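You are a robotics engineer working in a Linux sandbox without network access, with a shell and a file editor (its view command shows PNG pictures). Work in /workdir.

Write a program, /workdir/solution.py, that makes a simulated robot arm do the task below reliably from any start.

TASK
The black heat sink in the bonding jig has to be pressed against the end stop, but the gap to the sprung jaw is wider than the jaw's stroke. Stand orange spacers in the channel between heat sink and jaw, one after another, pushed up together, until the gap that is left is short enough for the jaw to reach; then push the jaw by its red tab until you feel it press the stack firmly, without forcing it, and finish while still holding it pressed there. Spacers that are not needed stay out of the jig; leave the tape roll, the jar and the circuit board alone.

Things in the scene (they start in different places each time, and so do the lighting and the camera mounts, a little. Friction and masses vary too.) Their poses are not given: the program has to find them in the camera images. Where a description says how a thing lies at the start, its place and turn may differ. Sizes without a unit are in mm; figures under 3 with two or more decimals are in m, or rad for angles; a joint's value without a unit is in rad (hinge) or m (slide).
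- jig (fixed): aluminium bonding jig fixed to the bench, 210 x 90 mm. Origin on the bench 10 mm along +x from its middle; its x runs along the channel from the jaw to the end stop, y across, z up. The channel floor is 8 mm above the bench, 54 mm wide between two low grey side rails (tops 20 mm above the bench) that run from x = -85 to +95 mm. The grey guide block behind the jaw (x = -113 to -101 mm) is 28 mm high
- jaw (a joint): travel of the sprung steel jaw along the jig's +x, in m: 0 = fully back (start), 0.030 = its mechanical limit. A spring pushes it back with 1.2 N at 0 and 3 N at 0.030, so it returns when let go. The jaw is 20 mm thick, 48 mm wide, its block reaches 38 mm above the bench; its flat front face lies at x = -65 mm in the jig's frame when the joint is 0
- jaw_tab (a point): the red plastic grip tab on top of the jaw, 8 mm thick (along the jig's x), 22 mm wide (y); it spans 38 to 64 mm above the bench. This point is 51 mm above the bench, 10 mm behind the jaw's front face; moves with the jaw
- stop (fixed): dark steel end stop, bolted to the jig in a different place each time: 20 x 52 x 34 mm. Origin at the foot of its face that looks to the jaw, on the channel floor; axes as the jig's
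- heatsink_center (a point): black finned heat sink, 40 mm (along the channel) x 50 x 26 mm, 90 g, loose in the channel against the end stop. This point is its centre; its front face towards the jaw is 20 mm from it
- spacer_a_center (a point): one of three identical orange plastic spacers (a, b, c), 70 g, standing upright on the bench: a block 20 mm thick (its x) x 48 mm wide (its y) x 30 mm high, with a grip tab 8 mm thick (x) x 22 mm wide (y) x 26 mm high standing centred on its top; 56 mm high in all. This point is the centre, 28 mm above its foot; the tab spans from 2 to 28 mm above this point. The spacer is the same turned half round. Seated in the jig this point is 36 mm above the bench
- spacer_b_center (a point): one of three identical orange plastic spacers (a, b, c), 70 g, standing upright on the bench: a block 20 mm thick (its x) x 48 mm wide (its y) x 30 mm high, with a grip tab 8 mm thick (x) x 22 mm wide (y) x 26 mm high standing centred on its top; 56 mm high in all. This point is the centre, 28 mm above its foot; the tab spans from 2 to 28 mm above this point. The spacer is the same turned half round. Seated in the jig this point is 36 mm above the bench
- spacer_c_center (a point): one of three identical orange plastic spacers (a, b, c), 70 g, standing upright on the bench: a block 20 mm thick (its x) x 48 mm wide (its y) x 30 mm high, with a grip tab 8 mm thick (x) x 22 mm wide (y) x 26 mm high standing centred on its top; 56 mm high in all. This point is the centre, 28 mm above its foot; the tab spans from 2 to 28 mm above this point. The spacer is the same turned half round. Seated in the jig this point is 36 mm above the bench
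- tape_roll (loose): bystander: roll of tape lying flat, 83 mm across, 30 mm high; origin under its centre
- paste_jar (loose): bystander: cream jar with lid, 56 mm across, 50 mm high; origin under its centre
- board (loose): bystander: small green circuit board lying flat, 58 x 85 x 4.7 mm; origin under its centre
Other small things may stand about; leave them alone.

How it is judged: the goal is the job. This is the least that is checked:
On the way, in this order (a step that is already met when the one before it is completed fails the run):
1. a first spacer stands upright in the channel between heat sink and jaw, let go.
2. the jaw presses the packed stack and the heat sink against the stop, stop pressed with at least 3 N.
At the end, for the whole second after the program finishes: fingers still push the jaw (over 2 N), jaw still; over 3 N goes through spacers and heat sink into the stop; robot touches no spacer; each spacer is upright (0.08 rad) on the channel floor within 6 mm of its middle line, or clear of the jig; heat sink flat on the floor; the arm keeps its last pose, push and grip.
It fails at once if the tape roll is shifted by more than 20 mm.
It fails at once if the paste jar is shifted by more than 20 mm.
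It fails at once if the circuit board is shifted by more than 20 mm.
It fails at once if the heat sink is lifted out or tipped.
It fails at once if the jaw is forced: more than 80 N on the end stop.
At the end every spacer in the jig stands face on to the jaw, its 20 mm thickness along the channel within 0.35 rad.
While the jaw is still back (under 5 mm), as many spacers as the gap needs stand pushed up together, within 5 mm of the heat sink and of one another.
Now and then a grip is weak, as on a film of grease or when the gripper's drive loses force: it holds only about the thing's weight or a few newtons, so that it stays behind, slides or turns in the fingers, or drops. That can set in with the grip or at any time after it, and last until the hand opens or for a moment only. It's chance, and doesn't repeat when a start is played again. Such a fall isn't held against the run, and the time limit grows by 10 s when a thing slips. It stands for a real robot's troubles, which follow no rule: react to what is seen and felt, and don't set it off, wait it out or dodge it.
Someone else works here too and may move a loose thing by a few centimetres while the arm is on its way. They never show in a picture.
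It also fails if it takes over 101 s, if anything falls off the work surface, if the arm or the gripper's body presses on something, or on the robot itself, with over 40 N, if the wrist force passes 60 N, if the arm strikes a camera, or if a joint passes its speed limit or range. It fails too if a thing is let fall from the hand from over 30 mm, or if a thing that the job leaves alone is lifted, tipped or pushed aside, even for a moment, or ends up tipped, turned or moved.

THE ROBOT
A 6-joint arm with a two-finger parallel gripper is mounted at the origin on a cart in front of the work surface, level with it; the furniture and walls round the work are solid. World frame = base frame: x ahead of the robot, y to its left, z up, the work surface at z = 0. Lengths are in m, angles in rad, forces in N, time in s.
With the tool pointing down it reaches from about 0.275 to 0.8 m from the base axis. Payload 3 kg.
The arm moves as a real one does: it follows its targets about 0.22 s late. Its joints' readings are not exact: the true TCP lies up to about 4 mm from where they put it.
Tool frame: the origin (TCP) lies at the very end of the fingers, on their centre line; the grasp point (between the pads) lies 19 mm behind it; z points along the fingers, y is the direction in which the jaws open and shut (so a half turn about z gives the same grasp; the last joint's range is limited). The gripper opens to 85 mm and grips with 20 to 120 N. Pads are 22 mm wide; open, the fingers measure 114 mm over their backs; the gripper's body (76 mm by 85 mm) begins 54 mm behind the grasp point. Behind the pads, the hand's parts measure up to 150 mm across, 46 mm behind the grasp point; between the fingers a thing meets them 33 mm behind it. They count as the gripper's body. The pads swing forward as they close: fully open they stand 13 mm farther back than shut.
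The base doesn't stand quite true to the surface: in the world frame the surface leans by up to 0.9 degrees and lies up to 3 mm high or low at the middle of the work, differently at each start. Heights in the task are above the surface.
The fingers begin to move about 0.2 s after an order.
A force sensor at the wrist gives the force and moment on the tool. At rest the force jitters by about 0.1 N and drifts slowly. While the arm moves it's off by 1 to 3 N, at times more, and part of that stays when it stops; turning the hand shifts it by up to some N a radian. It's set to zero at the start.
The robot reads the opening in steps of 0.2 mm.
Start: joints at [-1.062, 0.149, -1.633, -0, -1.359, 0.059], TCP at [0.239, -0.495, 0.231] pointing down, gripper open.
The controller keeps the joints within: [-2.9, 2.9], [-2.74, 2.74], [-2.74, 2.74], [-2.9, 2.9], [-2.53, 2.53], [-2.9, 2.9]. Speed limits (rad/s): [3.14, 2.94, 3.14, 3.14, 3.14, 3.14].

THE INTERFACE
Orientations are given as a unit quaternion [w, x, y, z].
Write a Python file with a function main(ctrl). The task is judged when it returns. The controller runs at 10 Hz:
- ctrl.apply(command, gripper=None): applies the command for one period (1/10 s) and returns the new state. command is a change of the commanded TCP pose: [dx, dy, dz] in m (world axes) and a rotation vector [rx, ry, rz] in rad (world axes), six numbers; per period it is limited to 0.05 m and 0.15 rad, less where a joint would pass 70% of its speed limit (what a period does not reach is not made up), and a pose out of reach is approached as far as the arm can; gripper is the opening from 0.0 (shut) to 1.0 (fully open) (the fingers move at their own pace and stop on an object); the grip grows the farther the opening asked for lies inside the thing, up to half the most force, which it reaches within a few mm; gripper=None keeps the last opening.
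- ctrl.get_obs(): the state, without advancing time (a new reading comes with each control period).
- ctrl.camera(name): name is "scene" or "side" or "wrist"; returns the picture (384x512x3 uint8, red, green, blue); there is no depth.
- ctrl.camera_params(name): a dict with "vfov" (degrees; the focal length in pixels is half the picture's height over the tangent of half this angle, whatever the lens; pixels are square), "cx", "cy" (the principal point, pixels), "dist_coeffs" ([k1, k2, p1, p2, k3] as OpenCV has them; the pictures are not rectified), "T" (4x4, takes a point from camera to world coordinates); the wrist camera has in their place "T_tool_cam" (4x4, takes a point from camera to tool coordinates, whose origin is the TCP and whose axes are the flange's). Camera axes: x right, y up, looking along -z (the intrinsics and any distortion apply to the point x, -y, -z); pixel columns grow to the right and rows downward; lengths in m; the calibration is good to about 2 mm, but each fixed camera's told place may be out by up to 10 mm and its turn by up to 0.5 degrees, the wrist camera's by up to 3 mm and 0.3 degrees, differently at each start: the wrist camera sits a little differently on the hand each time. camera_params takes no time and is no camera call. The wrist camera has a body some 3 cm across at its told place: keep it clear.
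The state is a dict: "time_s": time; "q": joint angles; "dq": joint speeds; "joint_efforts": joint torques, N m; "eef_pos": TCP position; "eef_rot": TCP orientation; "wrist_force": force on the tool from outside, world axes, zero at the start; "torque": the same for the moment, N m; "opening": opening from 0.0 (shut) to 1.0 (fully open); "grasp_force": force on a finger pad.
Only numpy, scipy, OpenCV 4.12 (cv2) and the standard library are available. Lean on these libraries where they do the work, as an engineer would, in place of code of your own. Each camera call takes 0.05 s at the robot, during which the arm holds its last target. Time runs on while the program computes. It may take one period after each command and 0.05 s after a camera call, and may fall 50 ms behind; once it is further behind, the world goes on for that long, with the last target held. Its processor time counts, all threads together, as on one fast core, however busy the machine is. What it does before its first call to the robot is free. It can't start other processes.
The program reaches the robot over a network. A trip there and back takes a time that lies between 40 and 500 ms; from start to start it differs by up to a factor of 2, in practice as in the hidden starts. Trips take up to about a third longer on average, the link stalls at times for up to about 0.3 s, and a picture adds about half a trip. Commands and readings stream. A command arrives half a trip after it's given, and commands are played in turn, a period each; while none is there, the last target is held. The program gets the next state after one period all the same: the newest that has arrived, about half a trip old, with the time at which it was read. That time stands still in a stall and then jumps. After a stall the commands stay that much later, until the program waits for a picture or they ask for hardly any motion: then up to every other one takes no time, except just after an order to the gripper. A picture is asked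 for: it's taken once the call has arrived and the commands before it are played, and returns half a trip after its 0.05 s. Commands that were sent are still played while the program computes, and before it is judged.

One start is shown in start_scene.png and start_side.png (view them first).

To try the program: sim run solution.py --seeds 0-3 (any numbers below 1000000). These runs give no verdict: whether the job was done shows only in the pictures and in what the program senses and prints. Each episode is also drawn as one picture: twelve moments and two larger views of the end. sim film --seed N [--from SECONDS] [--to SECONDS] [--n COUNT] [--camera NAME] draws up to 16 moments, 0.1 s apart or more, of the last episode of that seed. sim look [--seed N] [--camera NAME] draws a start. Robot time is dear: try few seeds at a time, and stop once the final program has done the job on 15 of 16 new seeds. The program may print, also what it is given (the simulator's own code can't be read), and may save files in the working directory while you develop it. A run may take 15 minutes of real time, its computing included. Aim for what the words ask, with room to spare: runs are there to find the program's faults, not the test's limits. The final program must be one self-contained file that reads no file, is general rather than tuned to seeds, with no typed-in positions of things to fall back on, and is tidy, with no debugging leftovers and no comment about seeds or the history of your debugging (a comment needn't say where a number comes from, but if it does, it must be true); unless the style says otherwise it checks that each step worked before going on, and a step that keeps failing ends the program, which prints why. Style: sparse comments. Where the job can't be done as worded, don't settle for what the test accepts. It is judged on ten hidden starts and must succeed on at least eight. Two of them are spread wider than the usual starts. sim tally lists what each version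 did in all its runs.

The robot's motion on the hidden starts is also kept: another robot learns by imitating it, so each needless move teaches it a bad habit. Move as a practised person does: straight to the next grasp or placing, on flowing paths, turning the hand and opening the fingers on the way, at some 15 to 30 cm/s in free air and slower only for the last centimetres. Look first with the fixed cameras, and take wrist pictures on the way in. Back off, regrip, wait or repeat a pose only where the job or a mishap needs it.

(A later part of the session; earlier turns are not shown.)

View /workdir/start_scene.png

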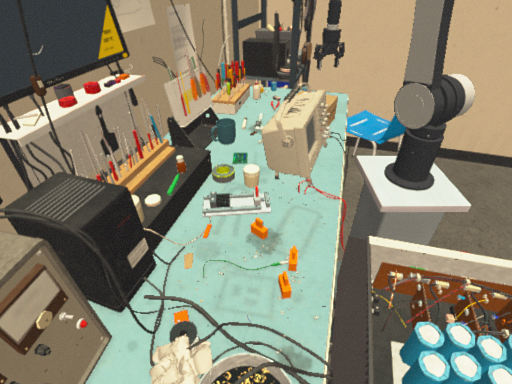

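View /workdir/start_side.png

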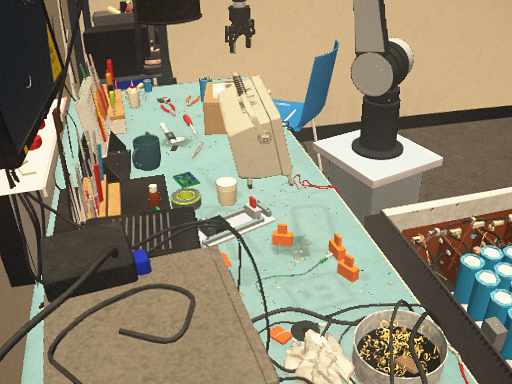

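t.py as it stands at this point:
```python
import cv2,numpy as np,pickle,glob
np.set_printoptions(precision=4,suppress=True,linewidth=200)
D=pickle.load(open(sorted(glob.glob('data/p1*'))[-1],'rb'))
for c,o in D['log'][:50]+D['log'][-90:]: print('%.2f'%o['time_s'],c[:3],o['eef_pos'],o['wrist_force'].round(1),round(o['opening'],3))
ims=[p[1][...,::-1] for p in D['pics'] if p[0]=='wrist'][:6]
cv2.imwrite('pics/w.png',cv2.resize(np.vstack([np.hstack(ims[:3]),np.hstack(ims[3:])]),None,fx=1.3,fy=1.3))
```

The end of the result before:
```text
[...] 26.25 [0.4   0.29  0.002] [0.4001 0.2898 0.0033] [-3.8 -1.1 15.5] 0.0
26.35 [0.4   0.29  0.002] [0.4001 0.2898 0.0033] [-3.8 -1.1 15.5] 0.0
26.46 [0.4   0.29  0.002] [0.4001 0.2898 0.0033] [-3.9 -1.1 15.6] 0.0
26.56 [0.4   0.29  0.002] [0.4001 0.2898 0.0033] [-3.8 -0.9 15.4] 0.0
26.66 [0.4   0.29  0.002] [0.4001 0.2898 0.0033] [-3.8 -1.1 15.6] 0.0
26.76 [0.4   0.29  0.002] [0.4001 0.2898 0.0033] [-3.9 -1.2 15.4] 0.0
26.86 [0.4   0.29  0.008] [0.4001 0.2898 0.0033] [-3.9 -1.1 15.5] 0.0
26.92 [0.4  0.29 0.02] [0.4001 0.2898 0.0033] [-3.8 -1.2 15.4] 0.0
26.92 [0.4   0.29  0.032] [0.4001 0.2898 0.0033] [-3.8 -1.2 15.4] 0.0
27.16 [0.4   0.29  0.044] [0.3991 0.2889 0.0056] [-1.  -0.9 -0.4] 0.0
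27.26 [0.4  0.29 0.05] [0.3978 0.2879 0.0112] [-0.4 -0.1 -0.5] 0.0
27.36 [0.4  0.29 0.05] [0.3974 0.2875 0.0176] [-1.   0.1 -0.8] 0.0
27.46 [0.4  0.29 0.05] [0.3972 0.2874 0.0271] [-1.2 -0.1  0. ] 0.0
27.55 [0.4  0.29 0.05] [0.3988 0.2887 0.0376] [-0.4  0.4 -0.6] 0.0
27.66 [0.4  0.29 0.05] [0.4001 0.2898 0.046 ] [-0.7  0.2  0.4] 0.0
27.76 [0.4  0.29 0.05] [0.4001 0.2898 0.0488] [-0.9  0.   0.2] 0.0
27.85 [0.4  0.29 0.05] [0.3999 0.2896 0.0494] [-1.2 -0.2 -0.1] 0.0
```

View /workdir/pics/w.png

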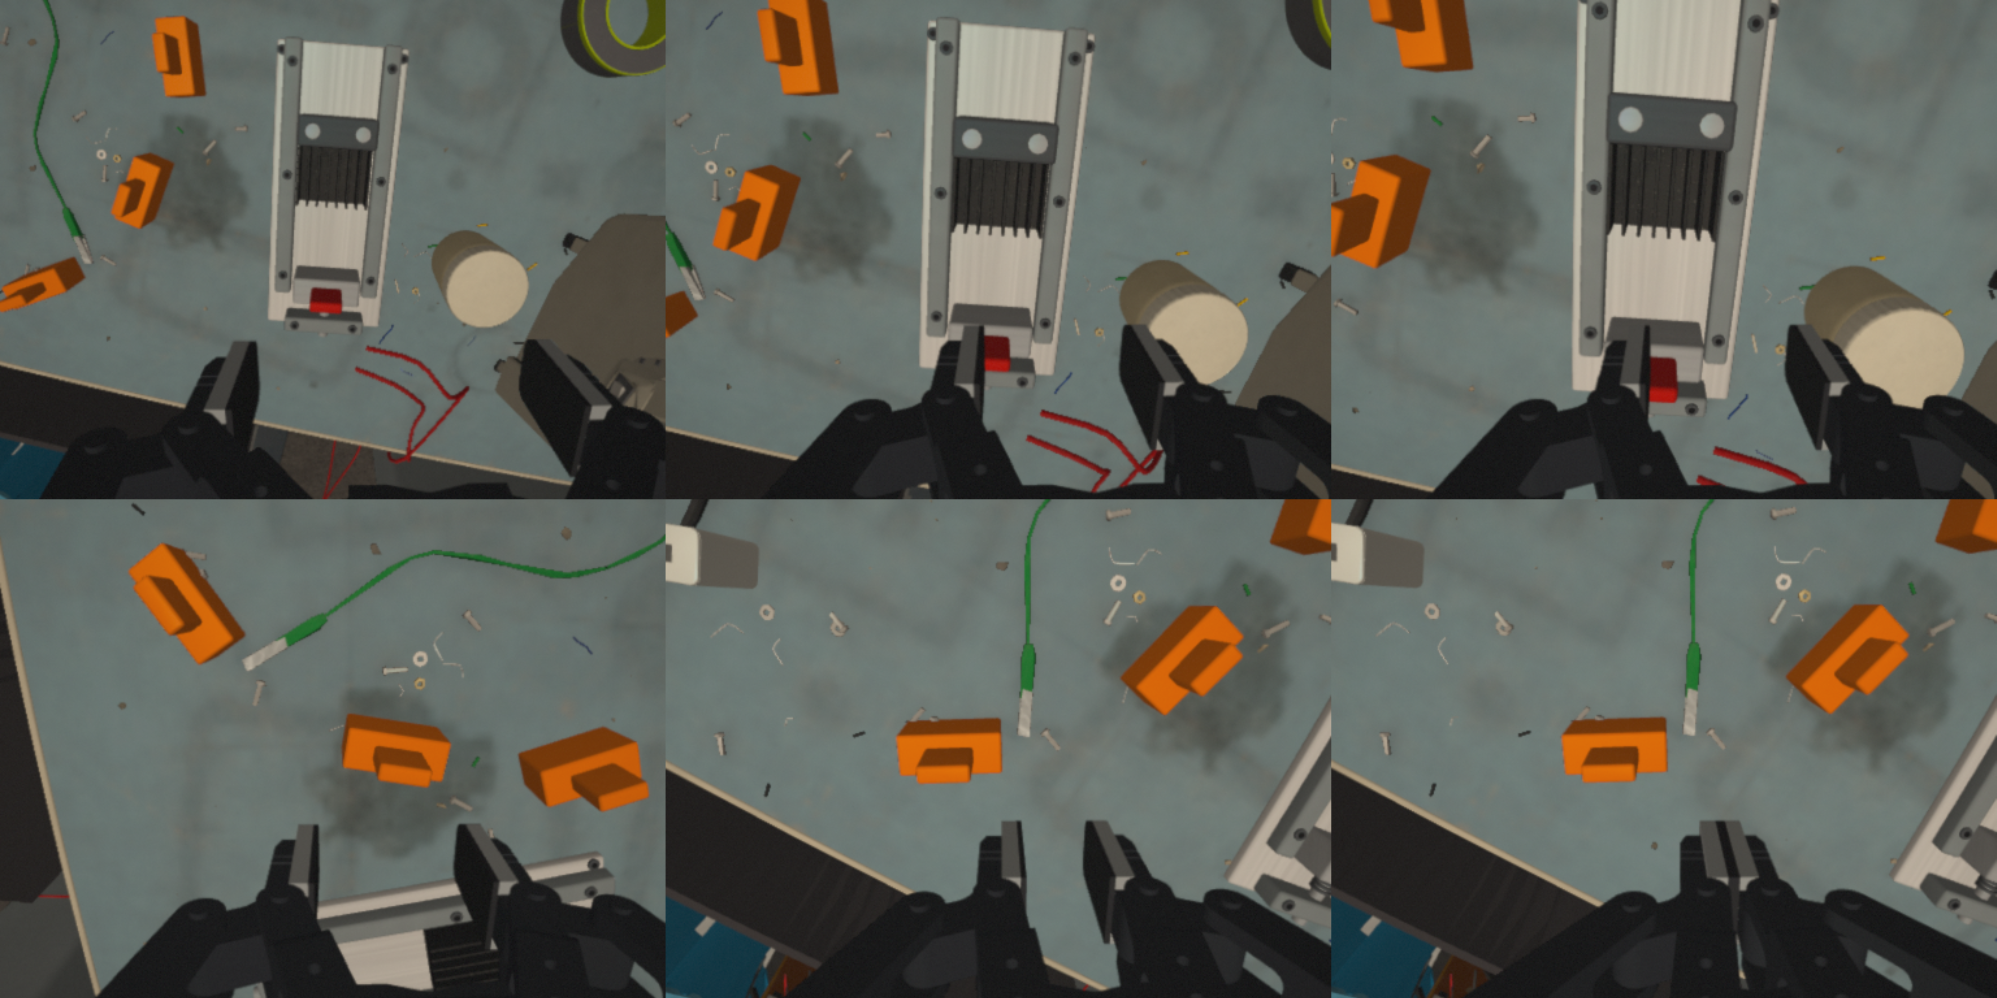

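```bash
cd /workdir; cat > t.py <<'E'
import cv2,numpy as np,pickle,glob
from scipy.spatial.transform import Rotation as R
D=pickle.load(open(sorted(glob.glob('data/p1*'))[-1],'rb'))
p=D['par']['wrist'];f=192/np.tan(np.radians(p['vfov'])/2)
out=[]
for k,z in [(2,.008),(2,.02),(3,.02),(3,.036)]:
    _,im,o,_,_=D['pics'][k];T=np.eye(4);T[:3,:3]=R.from_quat(o['eef_rot'],scalar_first=True).as_matrix();T[:3,3]=o['eef_pos'];T=np.linalg.inv(T@p['T_tool_cam'])
    Y,X=np.meshgrid(np.arange(.24,.13,-.00025),np.arange(.63,.38,-.00025));P=np.stack([X,Y,X*0+z+.002],-1)
    c=P@T[:3,:3].T+T[:3,3];x=np.stack([c[...,0],-c[...,1]],-1)/-c[...,2:];x=x*(1+p['dist_coeffs'][0]*(x*x).sum(-1,keepdims=True))*f+[p['cx'],p['cy']]
    out.append(cv2.remap(im[...,::-1],x.astype('f4'),None,cv2.INTER_CUBIC))
cv2.imwrite('pics/w.png',np.hstack(out))
cv2.imwrite('pics/w2.png',np.hstack([cv2.resize(D['pics'][2][1][20:270,180:330,::-1],None,fx=4,fy=4,interpolation=cv2.INTER_CUBIC),cv2.resize(D['pics'][4][1][80:330,170:350,::-1],None,fx=4,fy=4,interpolation=cv2.INTER_CUBIC)]))
E
python t.py
```

View /workdir/pics/w.png

View /workdir/pics/w2.png

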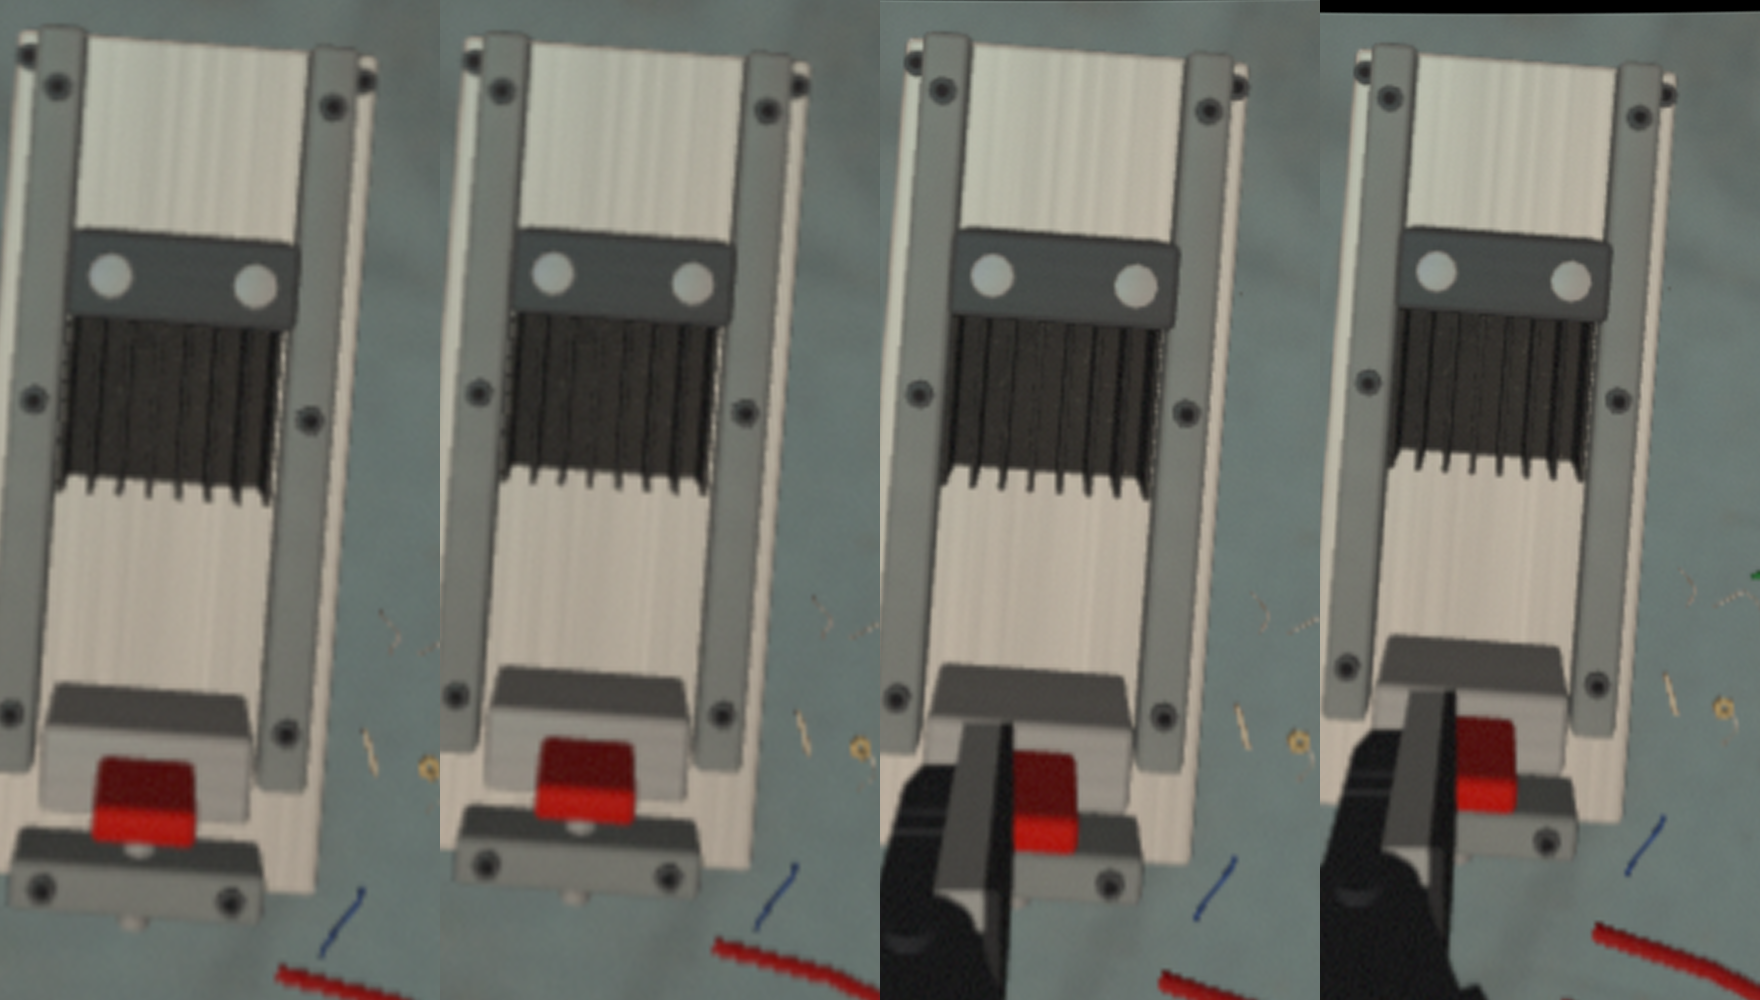

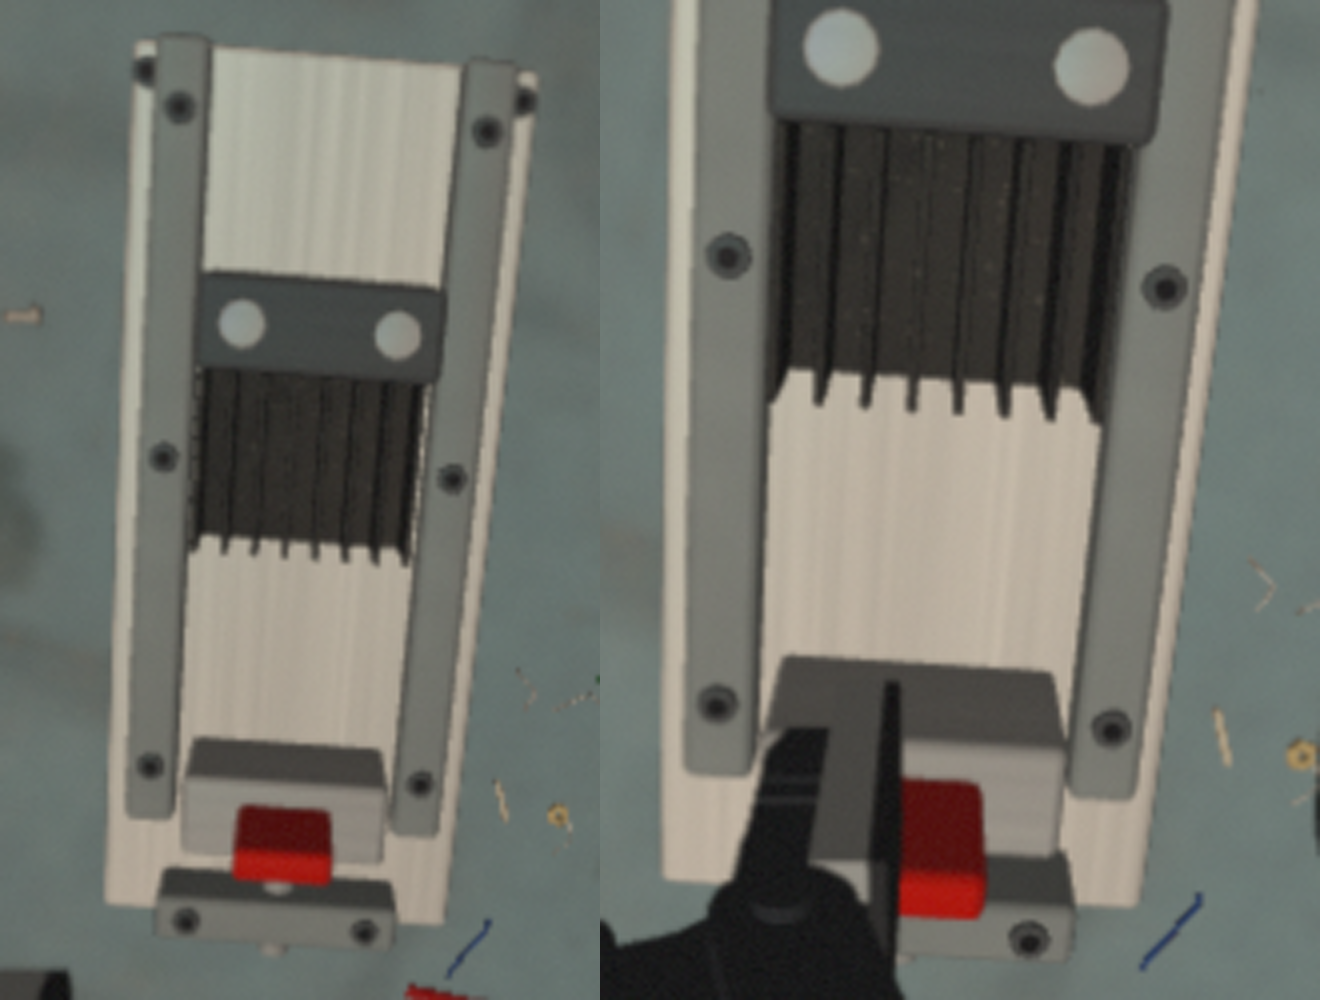

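```bash
cd /workdir; cat > vis.py <<'E'
"""Pack the bonding jig with spacers, then press its jaw against the stack."""
import cv2
import numpy as np
from scipy.optimize import least_squares
from scipy.spatial.transform import Rotation

cv2.setNumThreads(1)
inv, norm = np.linalg.inv, np.linalg.norm

FLOOR = 0.008
JAW_FACE = -0.065
JAW_STROKE = 0.030
TAB_BACK = -0.079
SINK_LENGTH = 0.040
THICKNESS = 0.020


class Failure(Exception):
    pass


# ---------------------------------------------------------------- geometry

def frame(x=0.0, y=0.0, z=0.0, yaw=0.0, pitch=0.0, roll=0.0):
    T = np.eye(4)
    T[:3, :3] = Rotation.from_euler("ZYX", [yaw, pitch, roll]).as_matrix()
    T[:3, 3] = x, y, z
    return T


def coords(T):
    return np.r_[T[:3, 3], Rotation.from_matrix(T[:3, :3]).as_euler("ZYX")]


def transform(T, points):
    return points @ T[:3, :3].T + T[:3, 3]


def heading(T):
    return np.arctan2(T[1, 0], T[0, 0])


def distance(A, B):
    return norm(A[:2, 3] - B[:2, 3])


class Shape:
    """Boxes (x0, x1, y0, y1, z0, z1 in mm, top shade, side shade) and points on their edges."""

    def __init__(self, boxes, step=0.003, orange=False):
        boxes = np.array(boxes, float)
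        self.low, self.high = boxes[:, 0:6:2] / 1000, boxes[:, 1:6:2] / 1000
        self.shades, self.orange = boxes[:, 6:], orange
        self.corners = np.array([[np.where(c, hi, lo) for c in np.ndindex(2, 2, 2)]
                                 for lo, hi in zip(self.low, self.high)])
        points, tangents = [], []
        for corners, size in zip(self.corners, self.high - self.low):
            for axis, unit in enumerate(np.eye(3)):
                along = np.linspace(0.002, size[axis] - 0.002, int(size[axis] / step))
                for corner in corners[corners[:, axis] == corners[0, axis]]:
                    points += [corner + s * unit for s in along]
                    tangents += [unit] * len(along)
        self.points, self.tangents = np.array(points), np.array(tangents)


JIG = Shape([(-115, 95, -45, 45, 0, 8, 1.0, 0.55),
             (-85, 95, -39, -27, 8, 20, 0.65, 0.35),
             (-85, 95, 27, 39, 8, 20, 0.65, 0.35),
             (-113, -101, -28, 28, 8, 28, 0.65, 0.35),
             (-85, -65, -24, 24, 8, 38, 0.8, 0.4),
             (-79, -71, -11, 11, 38, 64, 0.1, 0.05)], step=0.005)
STOP = Shape([(0, 20, -26, 26, 8, 42, 0.4, 0.2)])
SINK = Shape([(0, 40, -25, 25, 8, 13, 0.2, 0.1)], step=0.002)
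SPACER = Shape([(-10, 10, -24, 24, 0, 30, 1.0, 0.5),
                (-4, 4, -11, 11, 30, 56, 1.0, 0.5)], step=0.002, orange=True)
HAND_TO_TOOL = frame(roll=np.pi)  # the hand frame is the tool frame with z up


def hand_shape(opening):
    """What hides the view; its shade is unknown."""
    gap = 42.5 * opening
    return Shape([(-12, 12, gap - 1, gap + 14, 0, 40, np.nan, np.nan),
                  (-12, 12, -gap - 14, 1 - gap, 0, 40, np.nan, np.nan),
                  (-20, 20, -75, 75, 36, 100, np.nan, np.nan)], step=0.1)


# ------------------------------------------------------------------ vision

class View:
    """A picture and the camera that took it."""

    def __init__(self, image, params, pose, blockers=()):
        self.pose, self.blockers = pose, list(blockers)
        self.to_camera = np.diag([1.0, -1, -1, 1]) @ inv(pose)
        self.focal = image.shape[0] / 2 / np.tan(np.radians(params["vfov"]) / 2)
        self.K = np.array([[self.focal, 0, params["cx"]], [0, self.focal, params["cy"]], [0, 0, 1]])
        self.dist = np.asarray(params["dist_coeffs"], float)
        rgb = image.astype(np.float32)
        self.whiteness = rgb.min(axis=2)
        self.warmth = rgb[..., 0] - rgb[..., 2]
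        hue, saturation, value = cv2.split(cv2.cvtColor(image, cv2.COLOR_RGB2HSV))
        vivid = (saturation > 125) & (value > 45)
        self.orange = (vivid & (hue >= 6) & (hue <= 24)).astype(np.uint8)
        self.red = (vivid & ((hue < 6) | (hue > 170))).astype(np.uint8)

    def project(self, points):
        local = transform(self.to_camera, points.reshape(-1, 3))
        xy = local[:, :2] / local[:, 2:]
        r2 = (xy ** 2).sum(axis=1, keepdims=True)
        k1, k2, p1, p2, k3 = self.dist
        xy = (xy * (1 + r2 * (k1 + r2 * (k2 + r2 * k3)) + 2 * xy @ [[p2], [p1]]) + r2 * [p2, p1])
        return (xy * self.focal + self.K[:2, 2]).reshape(*points.shape[:-1], 2)

    def rays(self, pixels):
        xy = cv2.undistortPoints(np.asarray(pixels, float).reshape(-1, 1, 2), self.K, self.dist)[:, 0]
        rays = np.c_[xy, np.ones(len(xy))] @ self.to_camera[:3, :3]
        return rays / norm(rays, axis=1, keepdims=True)

    def on_level(self, pixel, z):
        ray, eye = self.rays(pixel)[0], self.pose[:3, 3]
        return eye + ray * (z - eye[2]) / ray[2]

    def cast(self, pixels, bodies, orange):
        """Depth and expected shade of what the pixels show."""
        rays = self.rays(pixels)
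        depth = np.full(len(rays), np.inf)
        shade = np.full(len(rays), 0.0 if orange else 0.6)
        for shape, pose in bodies + self.blockers:
            eye, local = transform(inv(pose), self.pose[:3, 3]), rays @ pose[:3, :3] + 1e-12
            shades = shape.shades * (shape.orange == orange)
            for low, high, (top, side) in zip(shape.low, shape.high, shades):
                a, b = (low - eye) / local, (high - eye) / local
                entry = np.minimum(a, b)
                near = entry.max(axis=1)
                hit = (near < np.maximum(a, b).min(axis=1)) & (near < depth) & (near > 0)
                depth[hit] = near[hit]
                shade[hit] = side + (top - side) * np.abs(pose[2, entry[hit].argmax(axis=1)])
        return depth, shade

    def silhouette(self, shape, pose, origin=(0, 0), size=None):
        mask = np.zeros(size or self.orange.shape, np.uint8)
        for corners in self.project(transform(pose, shape.corners)) - origin:
            cv2.fillConvexPoly(mask, cv2.convexHull(np.round(corners * 8).astype(np.int32)), 1, shift=3)
        return mask


def sample(image, pixels):
    return cv2.remap(image, pixels.astype(np.float32), None, cv2.INTER_LINEAR,
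                     borderMode=cv2.BORDER_REPLICATE)


def fit(view, shape, guess, spread, others=(), reaches=(6, 3, 2)):
    """Pull a shape's edges onto the picture's. Returns its pose and the share of edges that match.

    spread: how far each of the guess's own coordinates may be out (0 holds it).
    """
    image = view.warmth if shape.orange else view.whiteness
    free = np.flatnonzero(spread)
    basis = np.diag(spread)[free]
    shift, pose, match = np.zeros(len(free)), guess, 0.0
    for reach in reaches:
        points = transform(pose, shape.points)
        pixels = view.project(points)
        along = view.project(transform(pose, shape.points + 0.001 * shape.tangents)) - pixels
        normals = along[:, ::-1] * [1, -1] / (norm(along, axis=1, keepdims=True) + 1e-9)
        probes = np.stack([pixels, pixels + 1.2 * normals, pixels - 1.2 * normals])
        depth, shade = view.cast(probes, [(shape, pose), *others], shape.orange)
        contrast = np.subtract(*shade.reshape(3, -1)[1:])
        keep = ((depth[:len(points)] > norm(points - view.pose[:3, 3], axis=1) - 0.001)
                & (np.abs(contrast) > 0.19)
                & ((pixels > 4) & (pixels < np.array(image.shape[::-1]) - 5)).all(axis=1))
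        if keep.sum() < 8:
            return guess, 0.0
        pixels, normals, model = pixels[keep], normals[keep], shape.points[keep]
        steps = np.arange(-reach - 1, reach + 1.1, 0.5)
        profiles = sample(image, pixels[:, None] + steps[:, None] * normals[:, None])
        slopes = (profiles[:, 4:] - profiles[:, :-4]) * np.sign(contrast[keep, None])
        steps = steps[2:-2]
        peak = (slopes * np.exp(-0.5 * (steps / reach) ** 2)).argmax(axis=1)
        weights = np.maximum(slopes - 0.5 * slopes[np.arange(len(peak)), peak, None], 0)
        weights *= np.abs(steps - steps[peak, None]) <= 1.5
        seen = weights.max(axis=1) > 4
        targets = pixels + normals * (weights @ steps / (weights.sum(axis=1) + 1e-9))[:, None]

        def misses(shift):
            moved = view.project(transform(guess @ frame(*shift @ basis), model[seen]))
            return ((moved - targets[seen]) * normals[seen]).sum(axis=1)

        def cost(shift):
            scaled = misses(shift) / (reach / 4)
            return np.r_[np.sign(scaled) * np.sqrt(np.log1p(scaled ** 2)), shift]

        shift = least_squares(cost, shift, method="lm", ftol=1e-3, max_nfev=60).x
        pose = guess @ frame(*shift @ basis)
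        match = (np.abs(misses(shift)) < 1).sum() / len(model)
    return pose, match


def find_jig(view, near=None):
    """Rough pose: the red blob round which the jig's pattern of light and dark fits best."""
    xs = np.arange(-0.110, 0.091, 0.01)
    strips = [(xs, 0.042, 0.008, 1.0), (xs, 0.055, 0.0, 0.5), (xs[3:], 0.033, 0.02, 0.5),
              (np.arange(-0.060, -0.034, 0.005), 0.008, 0.008, 1.0),
              (np.arange(0.010, 0.036, 0.005), 0.012, 0.025, 0.0)]
    pattern = np.array([(x, side * y, z, shade) for row, y, z, shade in strips
                        for x in row for side in (-1, 1)])
    tab = np.array([-0.075, 0, 0.053])
    wanted = pattern[:, 3] - pattern[:, 3].mean()
    yaws = np.arange(-np.pi, np.pi, 0.025)
    turns = Rotation.from_euler("z", yaws).as_matrix()
    turned = (pattern[:, :3] - tab) @ turns.transpose(0, 2, 1)
    best, best_score = None, 0.4
    _, _, stats, centres = cv2.connectedComponentsWithStats(view.red)
    for area, centre in zip(stats[1:, cv2.CC_STAT_AREA], centres[1:]):
        spot = view.on_level(centre, tab[2])
        area *= (norm(spot - view.pose[:3, 3]) / view.focal) ** 2
        if not (0.275 < norm(spot[:2]) < 0.8 and 0.8e-4 < area < 9e-4):
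            continue
        if near is not None and norm(spot - transform(near, tab)) > 0.05:
            continue
        for nudge in np.ndindex(3, 3):
            place = spot + np.r_[np.subtract(nudge, 1) * 0.003, 0]
            seen = sample(view.whiteness, view.project(turned + place))
            seen -= seen.mean(axis=1, keepdims=True)
            scores = seen @ wanted / (norm(seen, axis=1) * norm(wanted) + 1e-6)
            i = scores.argmax()
            if scores[i] > best_score:
                best, best_score = frame(*place - turns[i] @ tab, yaws[i]), scores[i]
    find_jig.score = best_score
    return best


def find_load(view, jig):
    """Where along the channel the heat sink's front face and the stop's face lie."""
    xs = np.arange(JAW_FACE + 0.008, 0.094, 0.0005)

    def profile(z):
        points = np.stack(np.broadcast_arrays(xs[:, None], np.linspace(-0.02, 0.02, 21), z), axis=-1)
        return np.median(sample(view.whiteness, view.project(transform(jig, points))), axis=1)

    shades = profile(0.013)
    dark = shades < (np.percentile(shades, 10) + np.percentile(shades, 90)) / 2
    front = xs[np.convolve(dark, np.ones(40), "valid").argmax()]
    sink, match = fit(view, SINK, jig @ frame(front), [0.005, 0, 0, 0.01, 0, 0], [(JIG, jig)])
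    front = (inv(jig) @ sink)[0, 3]
    shades = profile(0.042)
    rise = np.where(xs[4:-4] > front + 0.055, shades[8:] - shades[:-8], 0)
    stop, stop_match = fit(view, STOP, jig @ frame(xs[4 + rise.argmax()] - 0.02), [0.005, 0, 0, 0, 0, 0], [(JIG, jig), (SINK, sink)])
    return front, (inv(jig) @ stop)[0, 3], match, stop_match


def find_spacers(view, level=0.0):
    """Rough poses of the upright spacers in view, by matching outlines to the orange blobs."""
    found = []
    _, labels, stats, centres = cv2.connectedComponentsWithStats(view.orange)
    for label in range(1, len(stats)):
        left, top, width, height, area = stats[label]
        spot = view.on_level(centres[label], level + 0.02)
        scale = view.focal / norm(spot - view.pose[:3, 3])
        if not 0.275 < norm(spot[:2]) < 0.8 or area < 6e-4 * scale ** 2:
            continue
        half = int(0.045 * scale)
        blob = np.pad((labels[top:top + height, left:left + width] == label) * np.float32(2), half) - 1
        origin = np.round(centres[label]) - half
        poses = [frame(*spot[:2], level, yaw) for yaw in np.arange(0, np.pi, np.pi / 18)]
        outlines = [view.silhouette(SPACER, pose, origin, (2 * half + 1,) * 2).astype(np.float32)
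                    for pose in poses]
        while (blob > 0).sum() > 6e-4 * scale ** 2:
            peaks = [cv2.minMaxLoc(cv2.matchTemplate(blob, outline, cv2.TM_CCORR)) for outline in outlines]
            i = np.argmax([peak[1] for peak in peaks])
            _, score, _, (u, v) = peaks[i]
            if score < 0.45 * outlines[i].sum():
                break
            blob[v:v + 2 * half + 1, u:u + 2 * half + 1][outlines[i] > 0] = 0
            moved = centres[label] + [left + u, top + v] - np.round(centres[label])
            found.append(frame(*view.on_level(moved, level + 0.02)[:2], level, heading(poses[i])))
    return found
E
cat > tu.py <<'E'
import cv2,numpy as np,pickle,glob,time
np.set_printoptions(precision=4,suppress=True,linewidth=200)
def mkview(S,par,n,im,o):
    if n!='wrist': return S.View(im,par[n],par[n]['T'])
    T=np.eye(4);T[:3,:3]=S.Rotation.from_quat(o['eef_rot'],scalar_first=True).as_matrix();T[:3,3]=o['eef_pos']
    return S.View(im,par[n],T@par[n]['T_tool_cam'],[(S.hand_shape(o['opening']),T@S.HAND_TO_TOOL)])
def draw(S,v,im,bodies,k=2):
    out=cv2.resize(im[...,::-1],None,fx=k,fy=k,interpolation=cv2.INTER_CUBIC)
    for sh,T in bodies:
        P=S.transform(T,sh.points);uv=v.project(P);d,_=v.cast(uv,list(bodies),True)
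        for q in uv[d>S.norm(P-v.pose[:3,3],axis=1)-.001]:
            cv2.circle(out,tuple(int(round(a)) for a in (q+.5)*k-.5),1 if k>2 else 0,(0,255,0) if not sh.orange else (255,255,0),-1)
    return out
E
cat > t.py <<'E'
from tu import *
import vis as S
D=pickle.load(open(sorted(glob.glob('data/p1*'))[-1],'rb'))
outs=[];jig=None
for i in [0,2,3,4,6,7]:
    n,im,o,_,_=D['pics'][i];t=time.process_time();v=mkview(S,D['par'],n,im,o);B=[]
    if i<5:
        if i<3: jig=S.find_jig(v);print('rough',S.coords(jig),S.find_jig.score)
        if i:
            jig,m=S.fit(v,S.JIG,jig,[.01,.01,.005,.05,.012,.012]);print('jig',S.coords(jig),m)
            L=S.find_load(v,jig);print(L);B+=[(S.SINK,jig@S.frame(L[0])),(S.STOP,jig@S.frame(L[1]))]
        B.append((S.JIG,jig))
    t1=time.process_time()
    for s in S.find_spacers(v):
        s2,m=S.fit(v,S.SPACER,s,[.005,.005,.005 if i else 0,.2,0,0]);print(' sp',S.coords(s)[:4],S.coords(s2)[:4],m);B.append((S.SPACER,s2))
    print('t',t1-t,time.process_time()-t1)
    outs.append(draw(S,v,im,B))
cv2.imwrite('pics/w.png',np.vstack([np.hstack(outs[1:3]),np.hstack(outs[3:5])]))
for s in range(24):
    im=cv2.imread(f'looks/scene_{s}.png')[...,::-1].copy();v=mkview(S,D['par'],'scene',im,None);j=S.find_jig(v)
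    print(s,S.coords(j)[[0,1,3]] if j is not None else None,round(S.find_jig.score,2),[S.coords(x)[[0,1,3]].round(2) for x in S.find_spacers(v)])
E
python t.py
```

View /workdir/pics/w.png

```text
rough [ 0.5179  0.1889  0.     -0.0916  0.      0.    ] 0.5667956854713164
 sp [0.608  0.2891 0.     1.7453] [0.6073 0.2906 0.     1.6301] 0.9771689497716894
 sp [0.5188 0.3245 0.     1.0472] [0.5185 0.3263 0.     1.1696] 0.9807692307692307
 sp [0.4465 0.4136 0.     0.1745] [0.447  0.4158 0.     0.2686] 0.9378238341968912
 sp [0.2378 0.4346 0.     2.4435] [0.2405 0.4352 0.     2.5119] 0.3176470588235294
 sp [0.0831 0.4984 0.     0.3491] [0.0824 0.5029 0.     0.5296] 0.4724770642201835
 sp [-0.0021  0.536   0.      2.9671] [0.0025 0.5342 0.     3.0707] 0.22875816993464052
t 0.11966014000000003 0.10336766999999991
rough [ 0.5199  0.1978 -0.     -0.0666  0.      0.    ] 0.9392875049522947
jig [ 0.5238  0.1976  0.0027 -0.0766 -0.0043  0.0121] 0.7622549019607843
(np.float64(-0.013524071723376885), np.float64(0.028401034517693047), np.float64(0.8487394957983193), np.float64(0.8666666666666667))
 sp [0.6101 0.3009 0.     1.5708] [ 0.6102  0.3021 -0.0052  1.61  ] 0.9371980676328503
 sp [0.5197 0.3365 0.     1.0472] [ 0.5194  0.3385 -0.0048  1.1312] 0.9837837837837838
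 sp [0.4467 0.4286 0.     0.3491] [ 0.4452  0.4302 -0.0035  0.346 ] 0.9833333333333333
t 0.0960746400000001 0.07004772000000004
jig [ 0.5238  0.1973  0.0038 -0.0744  0.0054  0.0017] 0.6435643564356436
(np.float64(-0.014570374640917372), np.float64(0.028229104270605543), np.float64(0.6302521008403361), np.float64(0.863013698630137))
 sp [0.6098 0.3011 0.     1.5708] [ 0.6102  0.3023 -0.0037  1.6206] 0.8994082840236687
 sp [0.52   0.3371 0.     1.0472] [ 0.5194  0.338  -0.0018  1.1311] 0.973404255319149
t 0.042299960000000025 0.05783836000000009
jig [ 0.5231  0.1972  0.0036 -0.0747  0.0059 -0.0132] 0.5984251968503937
(np.float64(-0.013002087929364026), np.float64(0.028657691161751764), np.float64(0.7815126050420168), np.float64(0.6666666666666666))
 sp [0.5197 0.3373 0.     1.0472] [0.5198 0.3376 0.     1.1302] 0.9316770186335404
t 0.04036765000000009 0.05309887999999985
 sp [0.4505 0.4223 0.     0.3491] [0.4508 0.4222 0.0002 0.3302] 0.9430051813471503
 sp [0.5248 0.3308 0.     1.2217] [0.5248 0.3309 0.0009 1.142 ] 0.9587628865979382
 sp [0.6155 0.2944 0.     1.5708] [0.6153 0.2947 0.0001 1.6138] 0.9259259259259259
t 0.008576589999999884 0.09811174
 sp [0.522  0.3308 0.     1.2217] [0.522  0.3309 0.0015 1.1413] 0.9179487179487179
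 sp [0.448  0.4222 0.     0.3491] [0.4487 0.4217 0.0018 0.3279] 0.9757281553398058
t 0.008251530000000118 0.08365306000000006
0 [ 0.5179  0.1919 -0.0916] 0.57 [array([0.61, 0.29, 1.75]), array([0.52, 0.32, 1.05]), array([0.45, 0.41, 0.17]), array([0.24, 0.44, 2.62]), array([0.08, 0.5 , 0.35]), array([-0.  ,  0.54,  2.97])]
1 [ 0.5086  0.2219 -0.1166] 0.57 [array([0.38, 0.35, 2.79]), array([0.45, 0.38, 0.  ]), array([0.22, 0.43, 2.44]), array([0.51, 0.41, 0.35]), array([0.16, 0.48, 0.7 ]), array([0.08, 0.5 , 0.17])]
2 [ 0.519   0.1884 -0.2666] 0.6 [array([0.58, 0.28, 0.  ]), array([0.49, 0.35, 0.  ]), array([0.56, 0.38, 2.44]), array([0.25, 0.45, 2.44]), array([0.11, 0.52, 0.35]), array([0.02, 0.56, 0.17])]
3 [0.5437 0.1439 0.1084] 0.45 [array([0.48, 0.37, 2.44]), array([0.47, 0.3 , 0.  ]), array([0.52, 0.32, 2.97]), array([0.25, 0.44, 2.44]), array([0.11, 0.53, 0.  ]), array([0.03, 0.55, 0.  ])]
4 [ 0.5179  0.173  -0.2916] 0.62 [array([0.55, 0.27, 2.79]), array([0.52, 0.33, 2.79]), array([0.23, 0.43, 2.44]), array([0.09, 0.52, 2.97]), array([0.01, 0.54, 2.97])]
5 [ 0.547   0.1467 -0.1666] 0.48 [array([0.58, 0.27, 1.75]), array([0.42, 0.34, 0.  ]), array([0.45, 0.4 , 0.35]), array([0.23, 0.45, 2.44]), array([0.08, 0.52, 0.35])]
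6 [ 0.5127  0.1132 -0.2416] 0.62 [array([0.44, 0.28, 2.44]), array([0.23, 0.43, 2.44]), array([0.5 , 0.42, 0.  ]), array([0.08, 0.51, 2.97]), array([0.  , 0.53, 0.  ])]
7 [ 0.5676  0.2438 -0.2166] 0.62 [array([0.48, 0.38, 1.05]), array([0.57, 0.39, 0.35]), array([0.47, 0.45, 0.35]), array([0.24, 0.48, 2.44]), array([0.09, 0.56, 2.97])]
8 [0.496  0.224  0.0084] 0.63 [array([0.55, 0.35, 0.  ]), array([0.46, 0.36, 2.97]), array([0.4 , 0.37, 1.22]), array([0.25, 0.47, 2.44])]
9 [ 0.5077  0.2221 -0.0916] 0.69 [array([0.61, 0.32, 1.05]), array([0.43, 0.38, 2.79]), array([0.26, 0.46, 2.44]), array([0.11, 0.54, 0.  ]), array([0.03, 0.56, 2.97])]
10 [ 0.5168  0.2202 -0.3166] 0.62 [array([0.43, 0.37, 0.52]), array([0.47, 0.41, 0.87]), array([0.55, 0.43, 0.7 ]), array([0.11, 0.53, 0.35]), array([0.24, 0.46, 2.44]), array([0.03, 0.58, 2.97])]
11 [0.4634 0.3197 1.4834] 0.63 [array([0.47, 0.34, 2.09]), array([0.55, 0.38, 2.44]), array([0.47, 0.42, 0.52]), array([0.12, 0.51, 0.35]), array([0.25, 0.44, 2.44]), array([0.04, 0.55, 0.17])]
12 [ 0.5829  0.2137 -0.1666] 0.62 [array([0.57, 0.38, 1.57]), array([0.25, 0.43, 2.62]), array([0.5 , 0.46, 1.4 ]), array([0.1 , 0.51, 0.  ]), array([0.03, 0.53, 2.97])]
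13 [ 0.4699  0.1978 -0.1666] 0.52 [array([0.63, 0.29, 1.75]), array([0.42, 0.36, 2.97]), array([0.49, 0.38, 2.62]), array([0.25, 0.44, 2.44]), array([0.1 , 0.53, 0.  ]), array([0.03, 0.55, 2.97])]
14 [0.5514 0.1702 0.1084] 0.57 [array([0.43, 0.34, 2.27]), array([0.42, 0.26, 0.35]), array([0.39, 0.42, 2.27]), array([0.22, 0.45, 2.44]), array([0.08, 0.54, 0.  ])]
15 [ 0.5005  0.2055 -0.3166] 0.64 [array([0.4 , 0.35, 2.62]), array([0.47, 0.36, 0.52]), array([0.51, 0.44, 1.4 ]), array([0.25, 0.46, 2.44]), array([0.11, 0.54, 0.35]), array([0.03, 0.58, 2.97])]
16 [ 0.6202  0.1546 -0.1166] 0.59 [array([0.62, 0.28, 0.7 ]), array([0.44, 0.35, 0.35]), array([0.26, 0.45, 2.44]), array([0.45, 0.46, 2.44]), array([0.11, 0.54, 2.97]), array([0.03, 0.56, 0.  ])]
17 [0.5236 0.1336 0.0584] 0.58 [array([0.43, 0.37, 0.  ]), array([0.22, 0.43, 2.62]), array([0.48, 0.44, 2.44]), array([0.16, 0.47, 1.22]), array([0.07, 0.5 , 0.17]), array([0.39, 0.48, 2.79])]
18 [ 0.5526  0.2033 -0.0916] 0.58 [array([0.47, 0.32, 2.97]), array([0.41, 0.38, 0.  ]), array([0.51, 0.38, 0.52]), array([0.24, 0.44, 2.44]), array([0.09, 0.52, 0.  ]), array([0.01, 0.54, 0.17])]
19 [0.5341 0.1263 0.0834] 0.61 [array([0.54, 0.31, 1.92]), array([0.6 , 0.34, 0.35]), array([0.44, 0.39, 2.79]), array([0.24, 0.45, 2.44]), array([0.1 , 0.53, 0.  ]), array([0.02, 0.56, 0.  ])]
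20 [ 0.5279  0.1457 -0.0666] 0.53 [array([0.51, 0.26, 0.87]), array([0.38, 0.29, 2.44]), array([0.47, 0.34, 2.44]), array([0.22, 0.44, 2.44]), array([0.07, 0.53, 0.  ])]
21 [ 0.4615  0.0968 -0.2416] 0.59 [array([0.44, 0.26, 2.62]), array([0.5 , 0.35, 2.79]), array([0.25, 0.43, 2.44]), array([0.11, 0.52, 2.97]), array([0.03, 0.55, 2.97])]
22 [ 0.5739  0.0889 -0.0166] 0.59 [array([0.44, 0.28, 2.27]), array([0.24, 0.45, 2.44]), array([0.44, 0.46, 1.22])]
23 [ 0.4951  0.1405 -0.0416] 0.58 [array([0.56, 0.24, 1.57]), array([0.47, 0.26, 2.62]), array([0.45, 0.39, 0.7 ]), array([0.24, 0.44, 2.62]), array([0.1 , 0.51, 0.35]), array([0.01, 0.55, 0.17])]
```

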